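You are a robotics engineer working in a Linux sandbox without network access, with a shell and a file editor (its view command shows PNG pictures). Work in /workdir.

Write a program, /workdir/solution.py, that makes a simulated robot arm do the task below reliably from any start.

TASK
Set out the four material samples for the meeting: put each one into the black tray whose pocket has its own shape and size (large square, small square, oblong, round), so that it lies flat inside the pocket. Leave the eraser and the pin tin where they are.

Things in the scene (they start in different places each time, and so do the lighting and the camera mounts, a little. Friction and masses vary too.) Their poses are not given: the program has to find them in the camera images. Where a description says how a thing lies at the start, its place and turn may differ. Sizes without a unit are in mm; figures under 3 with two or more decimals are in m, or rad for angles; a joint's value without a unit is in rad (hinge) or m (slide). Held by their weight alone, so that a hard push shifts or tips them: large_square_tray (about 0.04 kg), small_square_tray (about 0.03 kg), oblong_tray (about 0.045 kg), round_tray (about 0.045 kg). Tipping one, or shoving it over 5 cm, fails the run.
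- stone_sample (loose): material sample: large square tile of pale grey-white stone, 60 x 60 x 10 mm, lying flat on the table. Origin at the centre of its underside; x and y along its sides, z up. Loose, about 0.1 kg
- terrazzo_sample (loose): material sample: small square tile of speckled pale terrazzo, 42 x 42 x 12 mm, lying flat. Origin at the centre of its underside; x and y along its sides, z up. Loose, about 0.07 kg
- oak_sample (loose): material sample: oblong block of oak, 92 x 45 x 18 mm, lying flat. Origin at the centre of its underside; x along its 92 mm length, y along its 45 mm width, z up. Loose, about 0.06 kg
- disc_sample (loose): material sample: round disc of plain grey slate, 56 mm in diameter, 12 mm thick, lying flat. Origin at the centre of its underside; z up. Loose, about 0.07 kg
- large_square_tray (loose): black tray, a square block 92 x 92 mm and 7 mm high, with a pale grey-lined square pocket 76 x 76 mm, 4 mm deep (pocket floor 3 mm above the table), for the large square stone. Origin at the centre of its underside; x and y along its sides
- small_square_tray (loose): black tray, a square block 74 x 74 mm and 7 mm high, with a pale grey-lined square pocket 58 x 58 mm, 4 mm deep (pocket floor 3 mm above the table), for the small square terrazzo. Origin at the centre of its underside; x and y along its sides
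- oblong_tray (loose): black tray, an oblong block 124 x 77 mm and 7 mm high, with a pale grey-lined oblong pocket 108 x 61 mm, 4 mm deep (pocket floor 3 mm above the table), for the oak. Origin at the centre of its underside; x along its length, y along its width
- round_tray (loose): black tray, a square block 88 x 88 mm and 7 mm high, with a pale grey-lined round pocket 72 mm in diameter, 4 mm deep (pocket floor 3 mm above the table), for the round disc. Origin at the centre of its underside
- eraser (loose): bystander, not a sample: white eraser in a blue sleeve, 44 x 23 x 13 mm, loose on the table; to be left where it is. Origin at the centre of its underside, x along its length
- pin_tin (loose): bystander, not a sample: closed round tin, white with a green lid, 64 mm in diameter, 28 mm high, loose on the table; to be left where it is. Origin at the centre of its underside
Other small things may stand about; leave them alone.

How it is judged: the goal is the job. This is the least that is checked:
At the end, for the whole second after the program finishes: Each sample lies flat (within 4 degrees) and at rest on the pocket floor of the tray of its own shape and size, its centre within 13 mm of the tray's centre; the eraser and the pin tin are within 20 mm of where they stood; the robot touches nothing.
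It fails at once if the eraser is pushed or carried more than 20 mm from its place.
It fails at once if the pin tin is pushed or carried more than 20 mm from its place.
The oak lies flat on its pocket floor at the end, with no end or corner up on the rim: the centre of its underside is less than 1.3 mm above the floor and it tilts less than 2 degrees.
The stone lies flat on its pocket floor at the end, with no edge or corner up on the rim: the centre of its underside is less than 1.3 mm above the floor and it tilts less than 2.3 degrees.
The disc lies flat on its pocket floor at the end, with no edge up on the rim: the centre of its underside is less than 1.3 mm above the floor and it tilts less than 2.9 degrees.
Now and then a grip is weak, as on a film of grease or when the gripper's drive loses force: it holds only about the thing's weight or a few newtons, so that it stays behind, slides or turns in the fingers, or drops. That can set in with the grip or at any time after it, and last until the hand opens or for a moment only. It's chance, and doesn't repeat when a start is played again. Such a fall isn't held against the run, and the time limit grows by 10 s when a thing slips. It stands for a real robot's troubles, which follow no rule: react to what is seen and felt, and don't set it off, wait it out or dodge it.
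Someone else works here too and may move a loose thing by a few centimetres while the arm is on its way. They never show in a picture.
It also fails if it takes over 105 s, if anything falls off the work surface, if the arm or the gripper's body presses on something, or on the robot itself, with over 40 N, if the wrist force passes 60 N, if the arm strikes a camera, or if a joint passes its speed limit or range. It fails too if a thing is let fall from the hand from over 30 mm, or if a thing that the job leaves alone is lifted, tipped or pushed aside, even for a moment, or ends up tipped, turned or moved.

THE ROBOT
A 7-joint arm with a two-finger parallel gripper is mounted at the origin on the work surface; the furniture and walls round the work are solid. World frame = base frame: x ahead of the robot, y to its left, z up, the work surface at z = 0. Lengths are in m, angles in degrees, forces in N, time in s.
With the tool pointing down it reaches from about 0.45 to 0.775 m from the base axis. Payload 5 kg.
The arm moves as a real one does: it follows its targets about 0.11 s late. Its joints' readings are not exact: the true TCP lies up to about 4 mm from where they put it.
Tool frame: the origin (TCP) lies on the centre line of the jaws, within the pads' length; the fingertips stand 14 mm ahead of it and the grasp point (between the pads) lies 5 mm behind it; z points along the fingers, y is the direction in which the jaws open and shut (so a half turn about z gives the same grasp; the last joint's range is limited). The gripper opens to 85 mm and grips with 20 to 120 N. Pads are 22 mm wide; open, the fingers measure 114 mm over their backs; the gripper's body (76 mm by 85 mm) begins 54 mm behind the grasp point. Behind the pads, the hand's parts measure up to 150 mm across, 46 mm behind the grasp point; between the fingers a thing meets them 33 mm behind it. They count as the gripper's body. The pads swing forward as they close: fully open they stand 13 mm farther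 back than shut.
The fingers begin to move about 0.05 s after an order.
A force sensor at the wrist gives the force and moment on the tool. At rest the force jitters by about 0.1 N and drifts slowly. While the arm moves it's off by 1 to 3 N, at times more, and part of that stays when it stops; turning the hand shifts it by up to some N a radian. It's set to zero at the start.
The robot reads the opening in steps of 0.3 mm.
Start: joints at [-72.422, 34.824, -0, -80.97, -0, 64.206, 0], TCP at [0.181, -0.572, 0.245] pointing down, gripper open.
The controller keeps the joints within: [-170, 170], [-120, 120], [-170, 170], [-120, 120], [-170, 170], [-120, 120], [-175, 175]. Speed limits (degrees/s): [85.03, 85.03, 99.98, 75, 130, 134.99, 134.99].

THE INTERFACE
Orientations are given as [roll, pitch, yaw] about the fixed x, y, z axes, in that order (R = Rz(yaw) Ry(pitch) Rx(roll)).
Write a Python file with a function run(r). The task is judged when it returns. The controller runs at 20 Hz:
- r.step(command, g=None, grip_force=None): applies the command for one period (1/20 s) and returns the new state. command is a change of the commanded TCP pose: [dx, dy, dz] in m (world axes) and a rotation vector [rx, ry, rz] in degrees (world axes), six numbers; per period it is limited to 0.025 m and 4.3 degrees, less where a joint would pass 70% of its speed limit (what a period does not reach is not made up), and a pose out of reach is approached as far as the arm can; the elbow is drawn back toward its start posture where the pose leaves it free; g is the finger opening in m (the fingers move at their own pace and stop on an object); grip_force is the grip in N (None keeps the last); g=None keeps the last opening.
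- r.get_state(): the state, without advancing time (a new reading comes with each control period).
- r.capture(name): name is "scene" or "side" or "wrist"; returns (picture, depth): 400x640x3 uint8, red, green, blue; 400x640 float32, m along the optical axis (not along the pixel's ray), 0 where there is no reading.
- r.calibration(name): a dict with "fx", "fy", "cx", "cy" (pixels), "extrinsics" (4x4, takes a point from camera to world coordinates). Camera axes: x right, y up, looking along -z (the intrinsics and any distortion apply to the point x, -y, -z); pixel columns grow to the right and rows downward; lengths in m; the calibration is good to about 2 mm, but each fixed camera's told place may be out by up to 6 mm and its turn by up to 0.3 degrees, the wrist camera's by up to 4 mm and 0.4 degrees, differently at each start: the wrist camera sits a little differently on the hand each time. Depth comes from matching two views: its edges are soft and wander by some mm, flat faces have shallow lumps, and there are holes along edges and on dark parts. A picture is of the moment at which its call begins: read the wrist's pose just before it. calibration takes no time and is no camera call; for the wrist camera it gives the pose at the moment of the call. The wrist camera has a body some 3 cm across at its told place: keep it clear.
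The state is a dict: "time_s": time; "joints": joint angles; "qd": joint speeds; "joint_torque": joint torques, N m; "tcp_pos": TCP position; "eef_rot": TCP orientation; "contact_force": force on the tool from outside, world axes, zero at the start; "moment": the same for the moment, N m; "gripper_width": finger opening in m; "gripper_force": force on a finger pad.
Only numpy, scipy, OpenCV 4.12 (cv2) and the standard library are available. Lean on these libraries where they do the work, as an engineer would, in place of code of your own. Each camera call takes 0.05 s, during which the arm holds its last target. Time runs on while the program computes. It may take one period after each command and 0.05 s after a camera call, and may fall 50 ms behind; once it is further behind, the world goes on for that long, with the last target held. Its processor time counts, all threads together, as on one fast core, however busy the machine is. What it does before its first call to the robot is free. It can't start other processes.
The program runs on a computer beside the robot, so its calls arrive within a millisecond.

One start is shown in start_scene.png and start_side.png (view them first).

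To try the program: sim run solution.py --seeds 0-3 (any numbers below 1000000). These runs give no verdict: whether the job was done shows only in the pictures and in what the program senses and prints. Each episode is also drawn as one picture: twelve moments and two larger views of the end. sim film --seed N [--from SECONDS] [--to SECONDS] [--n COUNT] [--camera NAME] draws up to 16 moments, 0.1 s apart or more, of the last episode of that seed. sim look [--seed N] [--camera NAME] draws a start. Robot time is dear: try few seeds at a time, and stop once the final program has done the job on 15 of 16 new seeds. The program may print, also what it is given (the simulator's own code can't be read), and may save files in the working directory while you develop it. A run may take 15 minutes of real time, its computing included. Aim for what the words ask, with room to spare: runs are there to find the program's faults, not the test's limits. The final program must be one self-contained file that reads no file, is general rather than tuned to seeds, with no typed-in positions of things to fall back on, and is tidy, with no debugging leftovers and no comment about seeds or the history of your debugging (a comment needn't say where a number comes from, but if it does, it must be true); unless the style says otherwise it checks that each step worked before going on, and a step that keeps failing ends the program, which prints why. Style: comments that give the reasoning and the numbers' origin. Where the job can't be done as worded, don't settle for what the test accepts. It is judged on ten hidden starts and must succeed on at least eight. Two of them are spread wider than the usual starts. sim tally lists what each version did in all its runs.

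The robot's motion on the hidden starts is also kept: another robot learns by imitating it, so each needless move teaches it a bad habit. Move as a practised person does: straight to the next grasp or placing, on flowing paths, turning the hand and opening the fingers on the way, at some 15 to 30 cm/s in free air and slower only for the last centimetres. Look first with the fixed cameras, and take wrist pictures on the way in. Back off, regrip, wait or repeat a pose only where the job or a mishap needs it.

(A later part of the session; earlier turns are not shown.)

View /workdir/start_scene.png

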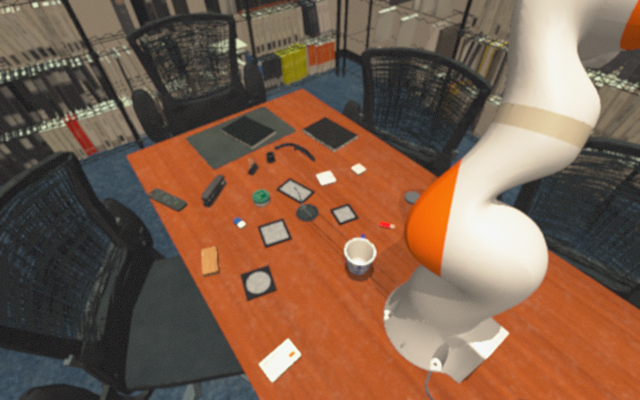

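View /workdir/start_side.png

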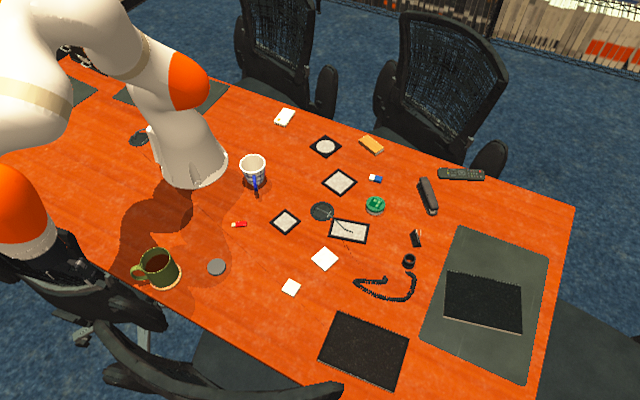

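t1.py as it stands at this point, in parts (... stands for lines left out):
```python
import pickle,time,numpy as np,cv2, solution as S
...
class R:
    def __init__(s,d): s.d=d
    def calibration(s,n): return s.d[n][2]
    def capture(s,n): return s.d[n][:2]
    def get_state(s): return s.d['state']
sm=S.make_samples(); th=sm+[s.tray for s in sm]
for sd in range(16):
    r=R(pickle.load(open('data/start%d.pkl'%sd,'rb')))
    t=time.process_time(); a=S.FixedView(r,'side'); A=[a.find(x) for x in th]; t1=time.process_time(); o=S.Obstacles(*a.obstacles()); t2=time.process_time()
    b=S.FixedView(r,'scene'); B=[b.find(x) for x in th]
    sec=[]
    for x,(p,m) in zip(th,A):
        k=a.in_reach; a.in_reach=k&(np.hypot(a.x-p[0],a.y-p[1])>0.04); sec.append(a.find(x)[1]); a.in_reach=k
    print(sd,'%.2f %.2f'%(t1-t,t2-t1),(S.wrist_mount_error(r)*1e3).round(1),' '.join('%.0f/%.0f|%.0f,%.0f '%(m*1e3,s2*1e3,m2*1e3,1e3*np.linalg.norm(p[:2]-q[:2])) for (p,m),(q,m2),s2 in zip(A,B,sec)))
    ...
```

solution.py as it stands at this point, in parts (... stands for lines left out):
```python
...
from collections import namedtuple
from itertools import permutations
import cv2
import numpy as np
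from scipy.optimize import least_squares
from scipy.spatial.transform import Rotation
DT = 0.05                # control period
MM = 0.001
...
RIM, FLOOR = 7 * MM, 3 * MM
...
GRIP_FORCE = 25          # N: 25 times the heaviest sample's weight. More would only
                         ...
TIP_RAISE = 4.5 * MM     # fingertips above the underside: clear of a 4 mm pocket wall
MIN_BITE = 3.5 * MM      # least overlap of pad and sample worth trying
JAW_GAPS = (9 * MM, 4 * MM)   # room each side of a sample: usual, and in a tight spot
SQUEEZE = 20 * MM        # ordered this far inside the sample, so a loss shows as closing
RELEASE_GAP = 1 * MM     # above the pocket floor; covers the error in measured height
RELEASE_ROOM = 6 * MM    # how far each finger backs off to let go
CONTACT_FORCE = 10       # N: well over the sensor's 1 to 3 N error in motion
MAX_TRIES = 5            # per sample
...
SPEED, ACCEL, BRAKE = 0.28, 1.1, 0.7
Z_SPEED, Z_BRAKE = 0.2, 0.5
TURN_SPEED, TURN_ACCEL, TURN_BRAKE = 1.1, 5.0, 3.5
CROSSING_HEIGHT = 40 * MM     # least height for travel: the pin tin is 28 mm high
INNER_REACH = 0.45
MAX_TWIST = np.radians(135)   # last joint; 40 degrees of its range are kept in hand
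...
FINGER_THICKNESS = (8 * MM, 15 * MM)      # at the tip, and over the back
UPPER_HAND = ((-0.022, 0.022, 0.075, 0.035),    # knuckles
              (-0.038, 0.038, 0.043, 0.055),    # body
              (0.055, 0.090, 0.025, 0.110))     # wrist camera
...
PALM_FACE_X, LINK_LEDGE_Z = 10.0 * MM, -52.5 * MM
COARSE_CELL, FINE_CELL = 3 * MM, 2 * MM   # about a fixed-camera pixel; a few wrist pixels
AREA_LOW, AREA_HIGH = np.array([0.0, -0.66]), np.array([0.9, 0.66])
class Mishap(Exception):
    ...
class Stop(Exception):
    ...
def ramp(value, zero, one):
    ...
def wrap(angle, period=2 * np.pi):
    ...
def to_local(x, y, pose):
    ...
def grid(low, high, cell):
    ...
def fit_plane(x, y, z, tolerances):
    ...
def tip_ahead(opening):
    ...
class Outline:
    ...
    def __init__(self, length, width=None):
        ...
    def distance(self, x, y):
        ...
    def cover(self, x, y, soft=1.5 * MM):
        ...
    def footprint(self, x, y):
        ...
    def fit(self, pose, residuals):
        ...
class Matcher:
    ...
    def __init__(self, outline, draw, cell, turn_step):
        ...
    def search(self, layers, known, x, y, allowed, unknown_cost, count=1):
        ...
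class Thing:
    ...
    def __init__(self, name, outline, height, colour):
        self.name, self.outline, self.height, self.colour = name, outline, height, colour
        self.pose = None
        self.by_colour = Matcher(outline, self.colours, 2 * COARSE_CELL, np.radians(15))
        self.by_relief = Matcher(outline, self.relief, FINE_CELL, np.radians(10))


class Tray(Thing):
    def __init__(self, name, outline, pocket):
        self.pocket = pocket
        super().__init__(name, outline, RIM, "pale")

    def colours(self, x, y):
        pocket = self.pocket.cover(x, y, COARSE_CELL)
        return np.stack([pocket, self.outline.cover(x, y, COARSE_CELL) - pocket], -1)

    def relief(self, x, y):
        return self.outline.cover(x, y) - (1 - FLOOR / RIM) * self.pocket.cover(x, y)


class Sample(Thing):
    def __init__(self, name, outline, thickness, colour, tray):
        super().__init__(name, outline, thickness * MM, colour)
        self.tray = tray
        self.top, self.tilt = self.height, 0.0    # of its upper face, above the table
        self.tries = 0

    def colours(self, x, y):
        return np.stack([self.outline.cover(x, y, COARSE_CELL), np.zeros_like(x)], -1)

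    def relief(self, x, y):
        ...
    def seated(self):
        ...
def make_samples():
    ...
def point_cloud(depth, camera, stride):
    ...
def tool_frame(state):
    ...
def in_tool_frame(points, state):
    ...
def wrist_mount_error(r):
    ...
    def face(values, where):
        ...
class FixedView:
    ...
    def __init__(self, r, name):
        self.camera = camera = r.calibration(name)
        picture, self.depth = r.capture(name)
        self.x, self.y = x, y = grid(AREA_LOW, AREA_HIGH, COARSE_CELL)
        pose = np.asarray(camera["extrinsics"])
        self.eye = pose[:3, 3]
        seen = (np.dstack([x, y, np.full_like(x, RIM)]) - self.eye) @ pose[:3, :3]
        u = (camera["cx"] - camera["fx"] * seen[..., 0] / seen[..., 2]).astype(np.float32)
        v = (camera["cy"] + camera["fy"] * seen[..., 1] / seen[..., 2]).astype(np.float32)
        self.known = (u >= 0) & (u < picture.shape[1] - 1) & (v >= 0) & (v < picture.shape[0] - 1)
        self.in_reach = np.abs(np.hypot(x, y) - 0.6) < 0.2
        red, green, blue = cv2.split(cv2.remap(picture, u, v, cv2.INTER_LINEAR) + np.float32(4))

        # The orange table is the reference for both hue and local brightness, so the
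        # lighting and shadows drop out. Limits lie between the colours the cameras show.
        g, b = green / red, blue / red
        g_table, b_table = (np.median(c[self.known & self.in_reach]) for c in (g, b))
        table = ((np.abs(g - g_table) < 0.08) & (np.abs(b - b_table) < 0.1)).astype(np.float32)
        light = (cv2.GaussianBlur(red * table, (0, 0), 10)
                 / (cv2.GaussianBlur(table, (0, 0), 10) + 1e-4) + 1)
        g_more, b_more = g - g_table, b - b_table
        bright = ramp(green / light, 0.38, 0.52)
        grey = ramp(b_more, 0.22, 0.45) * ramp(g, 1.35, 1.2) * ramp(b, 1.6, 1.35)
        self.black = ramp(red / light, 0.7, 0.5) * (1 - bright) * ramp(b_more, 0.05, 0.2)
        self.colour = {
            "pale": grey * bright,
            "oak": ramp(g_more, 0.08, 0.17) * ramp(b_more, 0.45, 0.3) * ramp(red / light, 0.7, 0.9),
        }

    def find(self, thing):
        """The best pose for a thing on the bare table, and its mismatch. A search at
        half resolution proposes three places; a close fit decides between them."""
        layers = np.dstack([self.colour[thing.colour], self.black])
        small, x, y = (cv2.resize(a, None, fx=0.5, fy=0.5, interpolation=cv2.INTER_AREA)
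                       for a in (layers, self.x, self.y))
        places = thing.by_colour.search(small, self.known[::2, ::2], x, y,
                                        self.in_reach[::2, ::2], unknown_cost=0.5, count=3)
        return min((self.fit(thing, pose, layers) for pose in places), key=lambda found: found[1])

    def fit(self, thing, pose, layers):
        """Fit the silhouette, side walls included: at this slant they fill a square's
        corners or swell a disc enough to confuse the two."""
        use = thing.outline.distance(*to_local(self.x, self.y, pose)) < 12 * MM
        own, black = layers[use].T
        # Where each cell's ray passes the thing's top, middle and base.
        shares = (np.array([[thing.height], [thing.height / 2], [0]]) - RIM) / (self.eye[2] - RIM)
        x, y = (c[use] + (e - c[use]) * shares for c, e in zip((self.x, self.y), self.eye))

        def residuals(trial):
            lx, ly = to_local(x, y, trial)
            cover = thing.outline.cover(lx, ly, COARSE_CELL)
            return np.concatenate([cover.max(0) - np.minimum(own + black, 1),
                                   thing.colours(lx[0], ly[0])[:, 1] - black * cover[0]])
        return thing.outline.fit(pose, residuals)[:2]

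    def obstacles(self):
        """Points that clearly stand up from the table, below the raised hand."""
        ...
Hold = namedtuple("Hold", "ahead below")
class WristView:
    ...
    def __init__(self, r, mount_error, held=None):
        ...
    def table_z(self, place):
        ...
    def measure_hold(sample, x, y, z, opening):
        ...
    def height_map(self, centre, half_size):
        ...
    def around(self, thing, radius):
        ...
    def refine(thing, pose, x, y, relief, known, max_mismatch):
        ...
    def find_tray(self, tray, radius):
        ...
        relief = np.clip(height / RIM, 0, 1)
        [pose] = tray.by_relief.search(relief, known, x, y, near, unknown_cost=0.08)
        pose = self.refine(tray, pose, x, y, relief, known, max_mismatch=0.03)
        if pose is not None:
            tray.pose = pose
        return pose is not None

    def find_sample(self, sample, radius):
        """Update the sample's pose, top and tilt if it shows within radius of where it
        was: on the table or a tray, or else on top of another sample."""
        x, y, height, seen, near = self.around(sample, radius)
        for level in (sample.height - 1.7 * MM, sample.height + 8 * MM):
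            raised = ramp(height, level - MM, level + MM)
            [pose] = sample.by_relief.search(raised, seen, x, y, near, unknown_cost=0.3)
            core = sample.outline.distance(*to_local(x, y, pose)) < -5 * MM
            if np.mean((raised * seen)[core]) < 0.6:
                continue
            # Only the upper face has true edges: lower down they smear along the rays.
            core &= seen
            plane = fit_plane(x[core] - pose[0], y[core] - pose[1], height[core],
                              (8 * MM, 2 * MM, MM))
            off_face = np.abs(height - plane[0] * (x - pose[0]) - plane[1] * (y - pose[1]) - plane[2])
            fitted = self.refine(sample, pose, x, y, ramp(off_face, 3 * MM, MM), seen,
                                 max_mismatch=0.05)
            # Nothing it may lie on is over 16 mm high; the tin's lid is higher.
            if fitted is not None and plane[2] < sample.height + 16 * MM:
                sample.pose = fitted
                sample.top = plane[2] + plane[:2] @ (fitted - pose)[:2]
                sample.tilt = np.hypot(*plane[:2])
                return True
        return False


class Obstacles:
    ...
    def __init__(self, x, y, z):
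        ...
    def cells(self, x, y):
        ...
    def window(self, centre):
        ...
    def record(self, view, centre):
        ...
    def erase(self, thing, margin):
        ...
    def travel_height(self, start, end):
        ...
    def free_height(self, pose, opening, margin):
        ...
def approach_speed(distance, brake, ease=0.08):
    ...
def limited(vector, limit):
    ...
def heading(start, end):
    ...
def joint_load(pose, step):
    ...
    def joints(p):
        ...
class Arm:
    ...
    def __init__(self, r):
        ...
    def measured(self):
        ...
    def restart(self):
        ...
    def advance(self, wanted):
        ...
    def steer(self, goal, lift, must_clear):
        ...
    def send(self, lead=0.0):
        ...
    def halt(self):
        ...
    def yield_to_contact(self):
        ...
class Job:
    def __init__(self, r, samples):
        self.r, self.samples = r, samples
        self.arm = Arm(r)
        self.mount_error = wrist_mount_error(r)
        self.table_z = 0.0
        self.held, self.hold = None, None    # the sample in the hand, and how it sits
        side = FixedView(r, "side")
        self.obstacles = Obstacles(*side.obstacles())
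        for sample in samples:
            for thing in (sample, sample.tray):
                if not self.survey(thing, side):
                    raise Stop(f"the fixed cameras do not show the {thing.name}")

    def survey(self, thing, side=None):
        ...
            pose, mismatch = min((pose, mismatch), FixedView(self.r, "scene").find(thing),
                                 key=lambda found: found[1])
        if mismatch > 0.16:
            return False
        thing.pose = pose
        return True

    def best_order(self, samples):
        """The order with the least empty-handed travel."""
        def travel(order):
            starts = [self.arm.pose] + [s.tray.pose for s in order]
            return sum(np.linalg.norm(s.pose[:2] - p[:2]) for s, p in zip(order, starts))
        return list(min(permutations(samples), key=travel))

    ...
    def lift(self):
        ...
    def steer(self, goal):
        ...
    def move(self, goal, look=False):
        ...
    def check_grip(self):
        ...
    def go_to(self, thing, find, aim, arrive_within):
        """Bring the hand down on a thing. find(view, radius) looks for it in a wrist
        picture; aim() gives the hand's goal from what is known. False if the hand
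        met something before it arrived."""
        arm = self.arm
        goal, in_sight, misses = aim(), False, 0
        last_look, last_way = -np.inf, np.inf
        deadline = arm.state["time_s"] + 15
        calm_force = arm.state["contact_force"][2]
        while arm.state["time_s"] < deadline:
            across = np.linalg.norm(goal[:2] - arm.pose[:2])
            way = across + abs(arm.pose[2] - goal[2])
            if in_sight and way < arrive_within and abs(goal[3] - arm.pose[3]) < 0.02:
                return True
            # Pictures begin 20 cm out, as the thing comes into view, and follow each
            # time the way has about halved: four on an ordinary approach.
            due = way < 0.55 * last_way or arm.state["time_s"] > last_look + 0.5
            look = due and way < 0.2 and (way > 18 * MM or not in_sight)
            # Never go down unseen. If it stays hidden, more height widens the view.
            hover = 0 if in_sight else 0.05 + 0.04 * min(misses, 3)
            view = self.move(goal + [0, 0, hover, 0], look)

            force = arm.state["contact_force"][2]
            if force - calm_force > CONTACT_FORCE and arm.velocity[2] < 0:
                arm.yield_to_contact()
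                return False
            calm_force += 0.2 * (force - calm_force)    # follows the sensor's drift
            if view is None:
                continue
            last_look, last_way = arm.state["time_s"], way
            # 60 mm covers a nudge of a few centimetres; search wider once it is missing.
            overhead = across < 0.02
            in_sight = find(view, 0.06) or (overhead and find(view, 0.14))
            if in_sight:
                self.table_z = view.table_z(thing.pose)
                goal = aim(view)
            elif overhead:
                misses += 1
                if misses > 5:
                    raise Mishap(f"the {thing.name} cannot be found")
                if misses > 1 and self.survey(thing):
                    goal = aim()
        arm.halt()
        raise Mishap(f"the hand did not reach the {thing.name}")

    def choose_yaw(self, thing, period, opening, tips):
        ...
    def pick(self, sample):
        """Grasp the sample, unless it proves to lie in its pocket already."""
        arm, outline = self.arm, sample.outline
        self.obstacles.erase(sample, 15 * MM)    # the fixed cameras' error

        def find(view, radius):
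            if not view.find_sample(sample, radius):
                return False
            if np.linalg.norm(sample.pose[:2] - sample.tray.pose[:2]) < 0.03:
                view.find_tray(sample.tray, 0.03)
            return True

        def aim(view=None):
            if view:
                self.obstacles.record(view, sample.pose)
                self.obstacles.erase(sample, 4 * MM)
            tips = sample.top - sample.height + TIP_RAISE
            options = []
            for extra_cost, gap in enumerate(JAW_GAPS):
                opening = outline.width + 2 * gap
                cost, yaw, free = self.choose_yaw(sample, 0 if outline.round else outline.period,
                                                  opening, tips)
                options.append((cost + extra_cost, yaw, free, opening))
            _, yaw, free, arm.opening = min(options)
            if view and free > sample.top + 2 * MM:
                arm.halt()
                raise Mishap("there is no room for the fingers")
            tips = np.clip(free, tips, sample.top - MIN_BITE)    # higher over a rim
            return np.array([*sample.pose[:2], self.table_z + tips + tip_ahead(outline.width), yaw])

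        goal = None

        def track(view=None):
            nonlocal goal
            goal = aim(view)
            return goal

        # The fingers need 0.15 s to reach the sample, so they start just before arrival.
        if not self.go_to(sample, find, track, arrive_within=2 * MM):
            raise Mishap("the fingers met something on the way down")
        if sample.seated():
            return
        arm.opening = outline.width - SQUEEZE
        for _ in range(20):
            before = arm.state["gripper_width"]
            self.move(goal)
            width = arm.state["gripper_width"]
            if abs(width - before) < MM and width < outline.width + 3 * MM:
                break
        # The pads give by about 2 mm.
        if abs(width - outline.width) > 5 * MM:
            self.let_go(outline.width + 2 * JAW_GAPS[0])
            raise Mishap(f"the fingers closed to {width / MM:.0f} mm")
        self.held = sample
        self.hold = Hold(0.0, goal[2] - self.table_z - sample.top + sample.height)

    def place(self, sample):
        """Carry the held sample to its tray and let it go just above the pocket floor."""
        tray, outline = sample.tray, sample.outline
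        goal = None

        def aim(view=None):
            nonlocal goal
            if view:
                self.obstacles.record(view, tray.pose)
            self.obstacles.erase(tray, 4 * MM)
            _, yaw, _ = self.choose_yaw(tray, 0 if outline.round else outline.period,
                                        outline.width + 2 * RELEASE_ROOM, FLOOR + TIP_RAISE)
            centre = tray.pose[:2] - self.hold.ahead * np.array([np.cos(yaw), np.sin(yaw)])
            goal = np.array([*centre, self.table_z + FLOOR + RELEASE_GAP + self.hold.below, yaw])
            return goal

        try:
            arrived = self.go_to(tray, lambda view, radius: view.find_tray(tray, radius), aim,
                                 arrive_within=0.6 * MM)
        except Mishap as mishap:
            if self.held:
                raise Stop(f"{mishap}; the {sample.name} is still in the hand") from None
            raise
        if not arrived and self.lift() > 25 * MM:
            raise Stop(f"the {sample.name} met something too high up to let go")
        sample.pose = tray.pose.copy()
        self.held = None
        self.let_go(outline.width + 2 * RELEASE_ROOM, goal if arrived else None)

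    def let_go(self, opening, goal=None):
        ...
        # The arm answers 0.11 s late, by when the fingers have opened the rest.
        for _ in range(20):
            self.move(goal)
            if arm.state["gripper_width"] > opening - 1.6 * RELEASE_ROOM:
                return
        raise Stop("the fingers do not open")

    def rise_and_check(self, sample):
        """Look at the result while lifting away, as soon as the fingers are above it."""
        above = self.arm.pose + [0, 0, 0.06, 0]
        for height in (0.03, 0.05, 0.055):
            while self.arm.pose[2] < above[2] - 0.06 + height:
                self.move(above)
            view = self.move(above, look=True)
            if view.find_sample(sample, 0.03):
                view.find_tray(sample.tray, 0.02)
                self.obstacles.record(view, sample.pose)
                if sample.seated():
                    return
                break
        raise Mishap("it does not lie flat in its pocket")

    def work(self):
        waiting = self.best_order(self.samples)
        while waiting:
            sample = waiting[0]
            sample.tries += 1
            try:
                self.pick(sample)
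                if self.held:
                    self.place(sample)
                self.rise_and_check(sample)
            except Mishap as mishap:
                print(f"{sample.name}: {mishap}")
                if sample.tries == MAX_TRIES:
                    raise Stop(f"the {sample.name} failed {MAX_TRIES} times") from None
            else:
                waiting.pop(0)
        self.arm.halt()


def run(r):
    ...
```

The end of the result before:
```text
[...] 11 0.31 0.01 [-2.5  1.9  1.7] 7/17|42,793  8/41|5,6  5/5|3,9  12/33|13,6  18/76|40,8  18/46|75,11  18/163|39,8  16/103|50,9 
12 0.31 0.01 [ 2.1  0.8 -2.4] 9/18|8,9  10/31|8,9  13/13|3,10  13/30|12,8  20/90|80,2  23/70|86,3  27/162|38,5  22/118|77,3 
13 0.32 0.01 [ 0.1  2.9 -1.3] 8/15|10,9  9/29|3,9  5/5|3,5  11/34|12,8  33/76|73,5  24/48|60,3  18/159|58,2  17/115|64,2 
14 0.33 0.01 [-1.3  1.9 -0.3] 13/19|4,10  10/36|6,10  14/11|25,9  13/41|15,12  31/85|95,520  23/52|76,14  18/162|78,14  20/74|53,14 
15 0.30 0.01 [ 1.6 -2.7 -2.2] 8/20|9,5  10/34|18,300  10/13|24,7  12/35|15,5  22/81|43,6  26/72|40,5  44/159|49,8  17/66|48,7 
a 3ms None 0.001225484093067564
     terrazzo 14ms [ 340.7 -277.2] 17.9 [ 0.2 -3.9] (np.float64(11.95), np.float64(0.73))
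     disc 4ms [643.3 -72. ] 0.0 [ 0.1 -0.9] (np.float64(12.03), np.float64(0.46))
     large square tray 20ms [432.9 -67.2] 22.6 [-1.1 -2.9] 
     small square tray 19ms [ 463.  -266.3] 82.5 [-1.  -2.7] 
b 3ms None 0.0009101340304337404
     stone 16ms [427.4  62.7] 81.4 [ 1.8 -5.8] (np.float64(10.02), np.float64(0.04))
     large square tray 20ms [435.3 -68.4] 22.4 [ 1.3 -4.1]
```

```bash
cd /workdir; cat > e1.py <<'E'
exec(open('ed.py').read())
rep('''        own, black = layers[use].T
''','''        seen = layers[use]
        coloured, black = sum(self.colour.values())[use], self.black[use]
''')
between('''            cover = thing.outline.cover(lx, ly, COARSE''','        return thing.outline.fit(pose, residuals)','''            cover = thing.outline.cover(lx, ly, COARSE_CELL)
            shape = cover.max(0)
            # Black just outside counts half: it may be a neighbour, or a shaded wall.
            solid = np.minimum(coloured + black * (0.5 + 0.5 * shape), 1)
            top = thing.colours(lx[0], ly[0]) - seen * cover[0, :, None]
            return np.concatenate([shape - solid, top.ravel()])
''')
rep("        self.colour = {\n","        self.dbg = green / light\n        self.colour = {\n")
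open('solution.py','w').write(s)
E
python3 e1.py; cat > t2.py <<'E'
exec(open('t1.py').read().split('for sd')[0])
for sd in range(16):
    r=R(pickle.load(open('data/start%d.pkl'%sd,'rb'))); out=''
    a=S.FixedView(r,'side'); A=[a.find(x) for x in th]; b=S.FixedView(r,'scene')
    for v in (a,b):
        for i in (0,1,3):
            x=th[i]; L=np.dstack([v.colour[x.colour],v.black])
            c=[min(v.fit(x,np.array([*A[j][0][:2],y]),L)[1] for y in (0,.4,.8,1.2)) for j in (0,1,3,5)]
            out+=' [%s] %.2f'%(' '.join('%2.0f'%(1e3*k) for k in c),np.median(v.dbg[np.hypot(v.x-A[i][0][0],v.y-A[i][0][1])<0.012]))
        out+=' ||'
    print(sd,out)
E
python3 t1.py | head -16; python3 t2.py
```

```text
0 0.33 0.01 [-1.5  2.2 -1. ] 9/15|16,6  9/29|14,358  14/13|20,6  10/32|15,6  16/86|60,6  16/50|77,8  16/119|44,5  14/99|48,5 
1 0.33 0.01 [-0.8 -1.8 -0.7] 13/20|22,5  12/18|14,4  13/13|16,4  13/39|12,4  16/89|48,10  19/61|48,11  16/121|61,13  17/77|28,8 
2 0.33 0.01 [-2.6  1.5  1. ] 11/24|19,10  11/30|14,445  5/5|6,12  9/28|12,14  15/84|80,681  19/72|62,18  22/119|52,17  16/80|22,12 
3 0.31 0.01 [ 0.8  1.2 -1.1] 9/17|21,3  10/20|19,3  5/4|2,1  12/28|9,7  20/89|64,6  19/62|61,9  16/128|65,5  19/101|37,11 
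4 0.32 0.01 [1.6 0.9 3.3] 9/23|22,4  11/23|17,4  5/5|7,4  11/37|16,4  20/86|47,5  21/59|45,5  17/125|61,5  14/103|61,5 
5 0.31 0.01 [3.3 1.8 2.2] 9/18|26,10  12/20|27,628  12/9|9,13  12/33|14,9  21/84|35,6  18/55|63,6  17/122|61,6  17/107|45,5 
6 0.31 0.01 [ 0.4  2.2 -2.4] 10/22|20,5  13/22|11,391  8/8|21,6  12/25|13,9  23/86|41,2  17/67|80,2  24/123|37,4  15/117|50,1 
7 0.33 0.01 [ 0.5 -0.3 -0.4] 10/17|10,135  9/22|20,4  8/9|19,12  13/29|14,1  18/89|84,627  22/48|71,8  41/123|70,9  22/105|47,6 
8 0.32 0.01 [-0.3 -0.6 -0.5] 10/27|25,10  10/25|25,12  27/12|10,5  14/33|16,9  20/83|69,8  21/52|78,8  24/127|42,10  21/107|28,9 
9 0.31 0.01 [ 0.   2.5 -0.3] 8/23|20,2  14/25|14,7  15/15|17,1  15/28|10,3  19/87|70,9  29/58|45,3  22/119|47,2  17/115|51,6 
10 0.32 0.01 [-1.7 -1.6  2.1] 10/16|5,368  11/22|17,10  16/16|13,10  16/30|14,10  21/84|43,8  24/68|74,3  28/118|60,4  14/117|71,2 
11 0.32 0.01 [-2.5  1.9  1.7] 10/17|37,794  12/30|20,515  5/5|4,5  11/34|11,6  15/81|40,9  15/44|74,12  16/120|39,8  13/95|49,9 
12 0.30 0.01 [ 2.1  0.8 -2.4] 10/16|5,567  10/24|17,9  11/11|4,9  12/28|11,8  17/91|71,2  19/61|76,3  23/123|37,4  17/107|64,3 
13 0.32 0.01 [ 0.1  2.9 -1.3] 10/14|21,9  10/22|19,7  5/4|3,4  11/31|11,8  19/80|67,4  21/44|61,3  16/117|61,1  14/102|64,2 
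14 0.34 0.01 [-1.3  1.9 -0.3] 10/20|5,148  14/25|17,11  8/7|21,10  12/38|12,12  18/88|81,520  19/47|66,14  15/122|69,15  16/79|47,14 
15 0.31 0.01 [ 1.6 -2.7 -2.2] 10/19|15,6  10/29|25,301  9/9|19,6  12/30|13,5  19/85|41,6  22/57|38,5  23/121|46,8  14/79|42,8 
0  [ 8 117 80 22] 1.17 [86  9 32 76] 1.16 [68 47 10 56] 0.83 || [13 90 74  3] 1.43 [92 16 25 60] 1.35 [68 36 15 39] 0.79 ||
1  [15 108 83 22] 1.12 [90 11 25 80] 1.12 [69 45 13 53] 0.72 || [19 106 76  8] 1.30 [90 14 30 51] 1.26 [73 37 12 39] 0.77 ||
2  [10 107 80 18] 1.08 [83 10 36 85] 1.08 [64 41  9 58] 0.96 || [15 74 52  5] 1.51 [79 18 18 29] 1.41 [55 27  7 27] 0.78 ||
3  [ 9 120 87 19] 1.22 [91 10 21 65] 1.20 [64 53 12 50] 0.74 || [22 100 72 12] 1.38 [86 17 33 69] 1.35 [81 32  9 47] 0.83 ||
4  [ 8 118 85 17] 1.15 [93 11 25 68] 1.13 [65 53 11 46] 0.72 || [21 93 79  9] 1.37 [90 16 25 79] 1.32 [78 33 15 56] 0.74 ||
5  [ 9 124 86 20] 1.06 [88 11 24 82] 1.06 [67 55 12 56] 0.75 || [18 61 58  8] 1.29 [76 17 17 64] 1.13 [57 27 10 45] 0.76 ||
6  [ 9 124 85 20] 1.15 [81 12 30 82] 1.14 [65 55 12 59] 0.80 || [16 84 51  4] 1.35 [96 16 15 70] 1.37 [79 32  8 57] 0.79 ||
7  [10 123 83 15] 1.06 [85  9 23 72] 1.05 [63 51 13 54] 0.78 || [15 80 80  8] 1.34 [89 19 30 64] 1.31 [75 31 14 44] 0.78 ||
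8  [ 9 125 89 16] 1.05 [88  9 24 87] 1.05 [63 54 14 58] 0.76 || [16 59 70  4] 1.34 [76 14 19 61] 1.31 [53 20 14 39] 0.73 ||
9  [ 7 103 86 15] 1.07 [87 13 23 67] 1.08 [65 46 15 48] 0.76 || [19 100 72 11] 1.32 [91 12 28 83] 1.30 [82 35 10 63] 0.81 ||
10  [ 9 112 83 15] 1.11 [90 10 25 72] 1.12 [69 47 16 49] 0.70 || [14 79 63  4] 1.32 [75 11 19 64] 1.31 [52 34 11 49] 0.73 ||
11  [ 9 108 83 22] 1.19 [90 11 30 82] 1.19 [64 43 11 57] 0.69 || [57 92 58  5] 1.46 [38 20 28 56] 1.42 [37 31 10 39] 0.77 ||
12  [ 9 110 83 20] 1.10 [75 10 25 77] 1.09 [61 45 12 55] 0.77 || [12 87 74  4] 1.29 [92 14 23 70] 1.27 [65 35 10 52] 0.82 ||
13  [ 9 119 79 20] 1.11 [85 10 25 77] 1.12 [69 49 11 53] 0.77 || [17 59 71  9] 1.34 [85 19 24 80] 1.38 [65 21 10 65] 0.79 ||
14  [ 9 111 80 22] 1.18 [83 14 24 67] 1.18 [65 46 12 47] 0.72 || [18 84 58  3] 1.40 [77 14 19 52] 1.35 [48 37  9 28] 0.75 ||
15  [ 9 118 87 21] 1.16 [78 10 28 64] 1.12 [62 49 12 45] 0.74 || [12 246 68 11] 1.27 [96 80 25 75] 0.64 [72 210 13 51] 0.78 ||
```

```bash
cd /workdir; cat > e1.py <<'E'
exec(open('ed.py').read())
rep("        self.dbg = green / light\n","")
rep('''    def find(self, thing):
        """The best pose for a thing on the bare table, and its mismatch. A search at
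        half resolution proposes three places; a close fit decides between them."""''','''    def find(self, thing, taken):
        """The best pose for a thing on the bare table, away from the places taken by
        others, and its mismatch. A search at half resolution proposes three places;
        a close fit decides between them."""''')
rep('''        places = thing.by_colour.search(small, self.known[::2, ::2], x, y,
                                        self.in_reach[::2, ::2], unknown_cost=0.5, count=3)''','''        allowed = self.in_reach[::2, ::2].copy()
        for place in taken:
            allowed &= np.hypot(x - place[0], y - place[1]) > 0.035
        places = thing.by_colour.search(small, self.known[::2, ::2], x, y, allowed,
                                        unknown_cost=0.5, count=3)''')
between('''        for sample in samples:
            for thing in (sample, sample.tray)''','    def best_order','''        # The most distinctive first: a small pocket could pass for the stone, and the
        # disc for the terrazzo, if their places were not taken already.
        self.things = [s.tray for s in samples] + sorted(samples, key=lambda s: -s.outline.length)
        for thing in self.things:
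            if not self.survey(thing, side):
                raise Stop(f"the fixed cameras do not show the {thing.name}")

    def survey(self, thing, side=None):
        """Locate a thing with the sharp side camera, or failing that the scene camera."""
        taken = [t.pose for t in self.things if t is not thing and t.pose is not None]
        pose, mismatch = (side or FixedView(self.r, "side")).find(thing, taken)
        if mismatch > 0.6 * thing.colour_limit:
            pose, mismatch = min((pose, mismatch), FixedView(self.r, "scene").find(thing, taken),
                                 key=lambda found: found[1])
        if mismatch > thing.colour_limit:
            return False
        thing.pose = pose
        return True

''')
rep('''class Tray(Thing):
''','''class Tray(Thing):
    colour_limit = 0.08    # true fits give about 0.02; the scene camera blurs thin rims

''')
rep('''class Sample(Thing):
''','''class Sample(Thing):
    colour_limit = 0.04    # true fits give about 0.01

''')
open('solution.py','w').write(s)
E
python3 e1.py
cat > mk.sh <<'E'
# dev build: the solution plus a logging wrapper
{ cat solution.py; cat wrap.py; } > dev.py
E
cat > wrap.py <<'E'

import pickle as _p, time as _t
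_run=run
class _R:
    def __init__(s,r): s.r=r; s.log=[]; s.shots=[]; s.ev=[]
    def get_state(s): return s.r.get_state()
    def calibration(s,n): s.c=s.r.calibration(n); return s.c
    def capture(s,n):
        st=s.r.get_state(); o=s.r.capture(n); s.shots.append((n,st,o[0],o[1],s.c)); return o
    def step(s,c,**k):
        st=s.r.step(c,**k); s.log.append((st,np.array(c),k['g'])); return st
def run(r):
    R=_R(r); now=lambda: r.get_state()['time_s']; last={}
    def w(cls,name):
        f=getattr(cls,name)
        def g(self,th,*a,**k):
            old=None if th.pose is None else th.pose.copy()
            o=f(self,th,*a,**k)
            R.ev.append((now(),name,th.name,o,None if th.pose is None else th.pose.copy(),a[:1] if name!='survey' else (),getattr(self,'hold',None),getattr(th,'top',0),getattr(th,'tilt',0)))
            if old is not None and name[:4] in('find','surv') and np.linalg.norm(old[:2]-th.pose[:2])>0.018: print('  t=%.1f %s %s jumped %.0f mm, tcp'%(now(),name,th.name,1e3*np.linalg.norm(old[:2]-th.pose[:2])),(r.get_state()['tcp_pos']-[*old[:2],0]).round(3))
            if name=='rise_and_check': print('  t=%.1f %s off'%(now(),th.name),(np.array(to_local(*th.pose[:2],th.tray.pose))*1e3).round(1),'yaw %.1f top %.2f tilt %.2f'%(0 if th.outline.round else np.degrees(wrap(th.pose[2]-th.tray.pose[2],th.outline.period)),1e3*(th.top-th.height-FLOOR),np.degrees(th.tilt)))
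            return o
        setattr(cls,name,g)
    for n in('find_sample','find_tray'): w(WristView,n)
    for n in('survey','pick','place','rise_and_check'): w(Job,n)
    try: _run(R)
    finally:
        k='%d'%(_t.time_ns()%10**9); print('log',k); _p.dump((R.log,R.shots,R.ev),open('/workdir/data/r%s.pkl'%k,'wb'))
E
sh mk.sh; time sim run dev.py --seeds 0-1
```

```text
seed 0: stopped at 0.42 s: the program stopped with an error, or used up its computing time (0.42 s, 0.33 s of it while the program computed)
  peaks (forces smoothed over 0.04 s; joint_speed as a share of its limit): {'wrist_N': 0.02, 'joint_speed': 0.0}
  printed:
    Traceback (most recent call last):
      File "/workdir/dev.py", line 966, in run
        try: _run(R)
             ~~~~^^^
      File "/workdir/dev.py", line 937, in run
        Job(r, samples).work()
        ~~~~~~~~~~~~~~~~~~~~^^
      File "/workdir/dev.py", line 920, in work
        self.pick(sample)
        ~~~~~~~~~^^^^^^^^
      File "/workdir/dev.py", line 958, in g
        o=f(self,th,*a,**k)
      File "/workdir/dev.py", line 841, in pick
        if not self.go_to(sample, find, track, arrive_within=2 * MM):
               ~~~~~~~~~~^^^^^^^^^^^^^^^^^^^^^^^^^^^^^^^^^^^^^^^^^^^
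      File "/workdir/dev.py", line 740, in go_to
        goal, in_sight, misses = aim(), False, 0
                                 ~~~^^
      File "/workdir/dev.py", line 837, in track
        goal = aim(view)
      File "/workdir/dev.py", line 823, in aim
        cost, yaw, free = self.choose_yaw(sample, 0 if outline.round else outline.period,
                          ~~~~~~~~~~~~~~~^^^^^^^^^^^^^^^^^^^^^^^^^^^^^^^^^^^^^^^^^^^^^^^^
      File "/workdir/dev.py", line 795, in choose_yaw
        free, roomy = (self.obstacles.free_height((*thing.pose[:2], yaw), opening, margin)
        ^^^^^^^^^^^
      File "/workdir/dev.py", line 795, in <genexpr>
        free, roomy = (self.obstacles.free_height((*thing.pose[:2], yaw), opening, margin)
                       ~~~~~~~~~~~~~~~~~~~~~~~~~~^^^^^^^^^^^^^^^^^^^^^^^^^^^^^^^^^^^^^^^^^
      File "/workdir/dev.py", line 533, in free_height
        w = self.window(pose)
      File "/workdir/dev.py", line 512, in window
        low = np.maximum((centre[:2] - 0.11 - AREA_LOW) / FINE_CELL, 0).astype(int)
                          ~~~~~~~~~~~^~~~~~
    TypeError: unsupported operand type(s) for -: 'tuple' and 'float'
    log 325677813
seed 1: stopped at 0.45 s: the program stopped with an error, or used up its computing time (0.45 s, 0.35 s of it while the program computed)
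  peaks (forces smoothed over 0.04 s; joint_speed as a share of its limit): {'wrist_N': 0.02, 'joint_speed': 0.0}
  printed:
    Traceback (most recent call last):
      File "/workdir/dev.py", line 966, in run
        try: _run(R)
             ~~~~^^^
      File "/workdir/dev.py", line 937, in run
        Job(r, samples).work()
        ~~~~~~~~~~~~~~~~~~~~^^
      File "/workdir/dev.py", line 920, in work
        self.pick(sample)
        ~~~~~~~~~^^^^^^^^
      File "/workdir/dev.py", line 958, in g
        o=f(self,th,*a,**k)
      File "/workdir/dev.py", line 841, in pick
        if not self.go_to(sample, find, track, arrive_within=2 * MM):
               ~~~~~~~~~~^^^^^^^^^^^^^^^^^^^^^^^^^^^^^^^^^^^^^^^^^^^
      File "/workdir/dev.py", line 740, in go_to
        goal, in_sight, misses = aim(), False, 0
                                 ~~~^^
      File "/workdir/dev.py", line 837, in track
        goal = aim(view)
      File "/workdir/dev.py", line 823, in aim
        cost, yaw, free = self.choose_yaw(sample, 0 if outline.round else outline.period,
                          ~~~~~~~~~~~~~~~^^^^^^^^^^^^^^^^^^^^^^^^^^^^^^^^^^^^^^^^^^^^^^^^
      File "/workdir/dev.py", line 795, in choose_yaw
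        free, roomy = (self.obstacles.free_height((*thing.pose[:2], yaw), opening, margin)
        ^^^^^^^^^^^
      File "/workdir/dev.py", line 795, in <genexpr>
        free, roomy = (self.obstacles.free_height((*thing.pose[:2], yaw), opening, margin)
                       ~~~~~~~~~~~~~~~~~~~~~~~~~~^^^^^^^^^^^^^^^^^^^^^^^^^^^^^^^^^^^^^^^^^
      File "/workdir/dev.py", line 533, in free_height
        w = self.window(pose)
      File "/workdir/dev.py", line 512, in window
        low = np.maximum((centre[:2] - 0.11 - AREA_LOW) / FINE_CELL, 0).astype(int)
                          ~~~~~~~~~~~^~~~~~
    TypeError: unsupported operand type(s) for -: 'tuple' and 'float'
    log 216210790
2 run

real	0m2.687s
user	0m0.020s
sys	0m0.008s
```

```bash
cd /workdir; cat > e1.py <<'E'
exec(open('ed.py').read())
rep('''                free, roomy = (self.obstacles.free_height((*thing.pose[:2], yaw), opening, margin)
''','''                pose = np.append(thing.pose[:2], yaw)
                free, roomy = (self.obstacles.free_height(pose, opening, margin)
''')
rep('''aim() gives the hand's goal from what is known. False if the hand
        met something before it arrived."""''','''aim(view) gives the hand's goal from what is known. Returns that goal,
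        or None if the hand met something before it arrived."""''')
rep('''< 0.02:
                return True''','''< 0.02:
                return goal''')
rep('''                arm.yield_to_contact()
                return False''','''                arm.yield_to_contact()
                return None''')
between('        goal = None\n\n        def track','        # The fingers need 0.15','')
rep('''        if not self.go_to(sample, find, track, arrive_within=2 * MM):
''','''        goal = self.go_to(sample, find, aim, arrive_within=2 * MM)
        if goal is None:
''')
rep('''        goal = None

        def aim(view=None):
            nonlocal goal
''','''
        def aim(view=None):
''')
rep('''            goal = np.array([*centre, self.table_z + FLOOR + RELEASE_GAP + self.hold.below, yaw])
            return goal
''','''            return np.array([*centre, self.table_z + FLOOR + RELEASE_GAP + self.hold.below, yaw])
''')
rep('''            arrived = self.go_to(tray, lambda view, radius: view.find_tray(tray, radius), aim,
                                 arrive''','''            goal = self.go_to(tray, lambda view, radius: view.find_tray(tray, radius), aim,
                              arrive''')
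rep('if not arrived and','if goal is None and'); rep('goal if arrived else None','goal')
open('solution.py','w').write(s)
E
python3 e1.py; wc solution.py; grep -c 'def ' solution.py; sh mk.sh; time sim run dev.py --seeds 0-1
```

```text
  932  5759 44623 solution.py
79
seed 0: stopped at 19.37 s: the program stopped with an error, or used up its computing time (19.37 s, 0.33 s of it while the program computed)
  peaks (forces smoothed over 0.04 s; joint_speed as a share of its limit): {'wrist_N': 39.42, 'joint_speed': 0.55}
  printed:
    Traceback (most recent call last):
      File "/workdir/dev.py", line 960, in run
        k='%d'%(_t.time_ns()%10**9); print('log',k); _p.dump((R.log,R.shots,R.ev),open('/workdir/data/r%s.pkl'%k,'wb'))
                                                     ~~~~~~~^^^^^^^^^^^^^^^^^^^^^^^^^^^^^^^^^^^^^^^^^^^^^^^^^^^^^^^^^^^
    OSError: [Errno 27] File too large
      t=4.8 terrazzo off [ 1.  -0.2] yaw 0.5 top -0.03 tilt 0.21
      t=9.5 disc off [-0.   0.2] yaw 0.0 top -0.02 tilt 0.04
      t=15.3 oak off [-0.1 -0.2] yaw -0.7 top -0.01 tilt 0.11
      t=19.2 stone off [-0.6 -0.4] yaw 0.8 top -0.02 tilt 0.01
    All four samples lie in their trays.
    log 404312282
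seed 1: stopped at 22.78 s: the program stopped with an error, or used up its computing time (22.78 s, 0.38 s of it while the program computed)
  peaks (forces smoothed over 0.04 s; joint_speed as a share of its limit): {'wrist_N': 27.29, 'joint_speed': 0.48}
  printed:
    Traceback (most recent call last):
      File "/workdir/dev.py", line 960, in run
        k='%d'%(_t.time_ns()%10**9); print('log',k); _p.dump((R.log,R.shots,R.ev),open('/workdir/data/r%s.pkl'%k,'wb'))
                                                     ~~~~~~~^^^^^^^^^^^^^^^^^^^^^^^^^^^^^^^^^^^^^^^^^^^^^^^^^^^^^^^^^^^
    OSError: [Errno 27] File too large
      t=7.0 disc off [-0.   0.2] yaw 0.0 top -0.04 tilt 0.08
      t=12.0 terrazzo off [0.6 0.2] yaw 0.0 top -0.10 tilt 0.02
      t=16.1 stone off [0.7 0.1] yaw 0.1 top -0.04 tilt 0.06
      t=22.6 oak off [-0.3  0.5] yaw -1.1 top -0.08 tilt 0.01
    All four samples lie in their trays.
    log 528416565
seed 0 drawn, picture: /workdir/pics/film_23_0.png
seed 1 drawn, picture: /workdir/pics/film_23_1.png
2 run

real	0m30.630s
user	0m0.022s
sys	0m0.004s
```

```bash
cd /workdir; ls -la data/r*; rm data/r*; python3 - <<'E'
s=open('wrap.py').read()
s=s.replace("_p.dump((R.log,R.shots,R.ev),open('/workdir/data/r%s.pkl'%k,'wb'))","""_p.dump((R.log,R.ev),open('/workdir/data/r%s.pkl'%k,'wb'))
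        if R.odd:
            keep=[x for x in R.shots if x[1]['time_s']<0.2 or any(-1.5<x[1]['time_s']-t<2.5 for t in R.odd)][:36]
            _p.dump([(n,st,cv2.imencode('.jpg',im)[1],cv2.imencode('.png',(de*1e4).clip(0,65535).astype('u2'))[1],c) for n,st,im,de,c in keep],open('/workdir/data/i%s.pkl'%k,'wb'))""")
s=s.replace("s.ev=[]","s.ev=[]; s.odd=[]")
s=s.replace("    for n in('find_sample'","    def mi(self,*a): R.odd.append(now()); print('  t=%.2f mishap'%now(),a)\n    Mishap.__init__=mi\n    for n in('find_sample'")
s=s.replace("print('  t=%.1f %s %s jumped","R.odd.append(now()); print('  t=%.1f %s %s jumped")
open('wrap.py','w').write(s)
E
cat > pl.py <<'E'
import pickle,sys,numpy as np,cv2
from solution import Hold
import __main__; 
class U(pickle.Unpickler):
    def find_class(s,m,n): return Hold if n=='Hold' else super().find_class(m,n)
def load(k): return U(open('data/r%s.pkl'%k,'rb')).load()
if __name__=='__main__':
    log,ev=load(sys.argv[1]); t=np.array([s['time_s'] for s,_,_ in log]); P=np.array([s['tcp_pos'] for s,_,_ in log])
    t0,t1=(float(sys.argv[2]),float(sys.argv[3])) if len(sys.argv)>2 else (0,t[-1])
    V=np.diff(P,axis=0,prepend=P[:1])/np.diff(t,prepend=0)[:,None]
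    ch=[('speed h,z',[np.hypot(V[:,0],V[:,1]),V[:,2]],-.25,.35),('z',[P[:,2]],0,.25),('yaw,J7',[[s['eef_rot'][2] for s,_,_ in log],[s['joints'][6] for s,_,_ in log]],-180,180),('Fz,grip',[[s['contact_force'][2] for s,_,_ in log],[s['gripper_force'] for s,_,_ in log]],-5,45),('w',[[s['gripper_width'] for s,_,_ in log]],0,.09)]
    im=np.full((1000,1900,3),255,'u1'); X=lambda a:((np.array(a)-t0)/(t1-t0)*1880+10).astype(int)
    for k in range(int(t0),int(t1)+1): cv2.line(im,(int(X(k)),0),(int(X(k)),1000),(225,)*3); cv2.putText(im,str(k),(int(X(k)),995),0,.4,0)
    for i,(n,ys,a,b) in enumerate(ch):
        Y=lambda y:(i*200+195-(np.array(y)-a)/(b-a)*190).astype(int)
        cv2.line(im,(0,int(Y(0))),(1900,int(Y(0))),(150,)*3); cv2.putText(im,'%s [%g,%g]'%(n,a,b),(5,i*200+15),0,.5,0)
        for y,c in zip(ys,((200,0,0),(0,0,220))): cv2.polylines(im,[np.c_[X(t),Y(y)].astype('i4')],False,c,1,cv2.LINE_AA)
    for e in ev:
        if e[1][:4]=='find': cv2.circle(im,(int(X(e[0])),215),4,(0,160,0) if e[3] else (0,0,255),-1)
    cv2.imwrite('o.png',im)
    print('cmd drift mm',((P[0]+np.sum([c[:3] for _,c,_ in log],0)-P[-1])*1e3).round(1))
E
sed -i "s/getattr(self,'hold',None),/getattr(self,'hold',None) and tuple(self.hold),/" wrap.py
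sh mk.sh; sim run dev.py --seeds 2-5 | tee out.txt; python3 pl.py $(grep -m1 ' log ' out.txt | awk '{print $2}')
```

View /workdir/o.png

View /workdir/pics/film_23_1.png

```text
-rw-r--r-- 1 agent agent  3586759 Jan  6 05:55 data/r216210790.pkl
-rw-r--r-- 1 agent agent  3586759 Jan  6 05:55 data/r325677813.pkl
-rw-r--r-- 1 agent agent 67108864 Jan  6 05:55 data/r404312282.pkl
-rw-r--r-- 1 agent agent 67108864 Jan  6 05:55 data/r528416565.pkl
seed 2: ran (23.05 s, 0.35 s of it while the program computed)
  peaks (forces smoothed over 0.04 s; joint_speed as a share of its limit): {'wrist_N': 31.19, 'joint_speed': 0.62}; upsets: ['stone_sample was moved 19 mm at 13.4 s']
  printed:
      t=5.7 oak off [-0.1 -0.2] yaw -0.1 top 0.03 tilt 0.04
      t=10.6 terrazzo off [-0.3  0.1] yaw -0.5 top 0.06 tilt 0.19
      t=16.2 disc off [-0.3 -0.2] yaw 0.0 top 0.04 tilt 0.03
      t=17.1 find_sample stone jumped 20 mm, tcp [-0.02   0.082  0.124]
      t=21.6 stone off [-0.   0.7] yaw 0.2 top 0.02 tilt 0.10
    All four samples lie in their trays.
    log 61280188
seed 3: ran (8.71 s, 1.11 s of it while the program computed)
  peaks (forces smoothed over 0.04 s; joint_speed as a share of its limit): {'wrist_N': 11.26, 'joint_speed': 0.65}
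  printed:
      t=7.41 mishap ('the oblong tray cannot be found',)
    Stopped: the oblong tray cannot be found; the oak is still in the hand.
    log 569707787
seed 4: ran (23.02 s, 0.32 s of it while the program computed)
  peaks (forces smoothed over 0.04 s; joint_speed as a share of its limit): {'wrist_N': 23.49, 'joint_speed': 0.66}
  printed:
      t=6.2 stone off [-0.2  0.1] yaw 0.2 top -0.01 tilt 0.05
      t=11.1 disc off [-0.2 -0.1] yaw 0.0 top -0.02 tilt 0.09
      t=16.1 terrazzo off [-0.5  0.4] yaw 1.0 top -0.03 tilt 0.08
      t=21.6 oak off [-0.6  0. ] yaw -0.3 top -0.06 tilt 0.08
    All four samples lie in their trays.
    log 558488144
seed 5: ran (22.07 s, 0.37 s of it while the program computed)
  peaks (forces smoothed over 0.04 s; joint_speed as a share of its limit): {'wrist_N': 41.04, 'joint_speed': 0.57}
  printed:
      t=5.6 terrazzo off [-0.1  1. ] yaw 0.1 top -0.00 tilt 0.16
      t=10.6 disc off [-0.4 -0.4] yaw 0.0 top 0.01 tilt 0.08
      t=15.0 stone off [-0.8 -0.1] yaw 0.1 top 0.01 tilt 0.08
      t=20.6 oak off [0.2 0.1] yaw 1.1 top 0.01 tilt 0.08
    All four samples lie in their trays.
    log 885601774
seed 2 drawn, picture: /workdir/pics/film_27_2.png
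seed 3 drawn, picture: /workdir/pics/film_27_3.png
seed 4 drawn, picture: /workdir/pics/film_27_4.png
seed 5 drawn, picture: /workdir/pics/film_27_5.png
4 run
cmd drift mm [0.  0.3 1.5]
```

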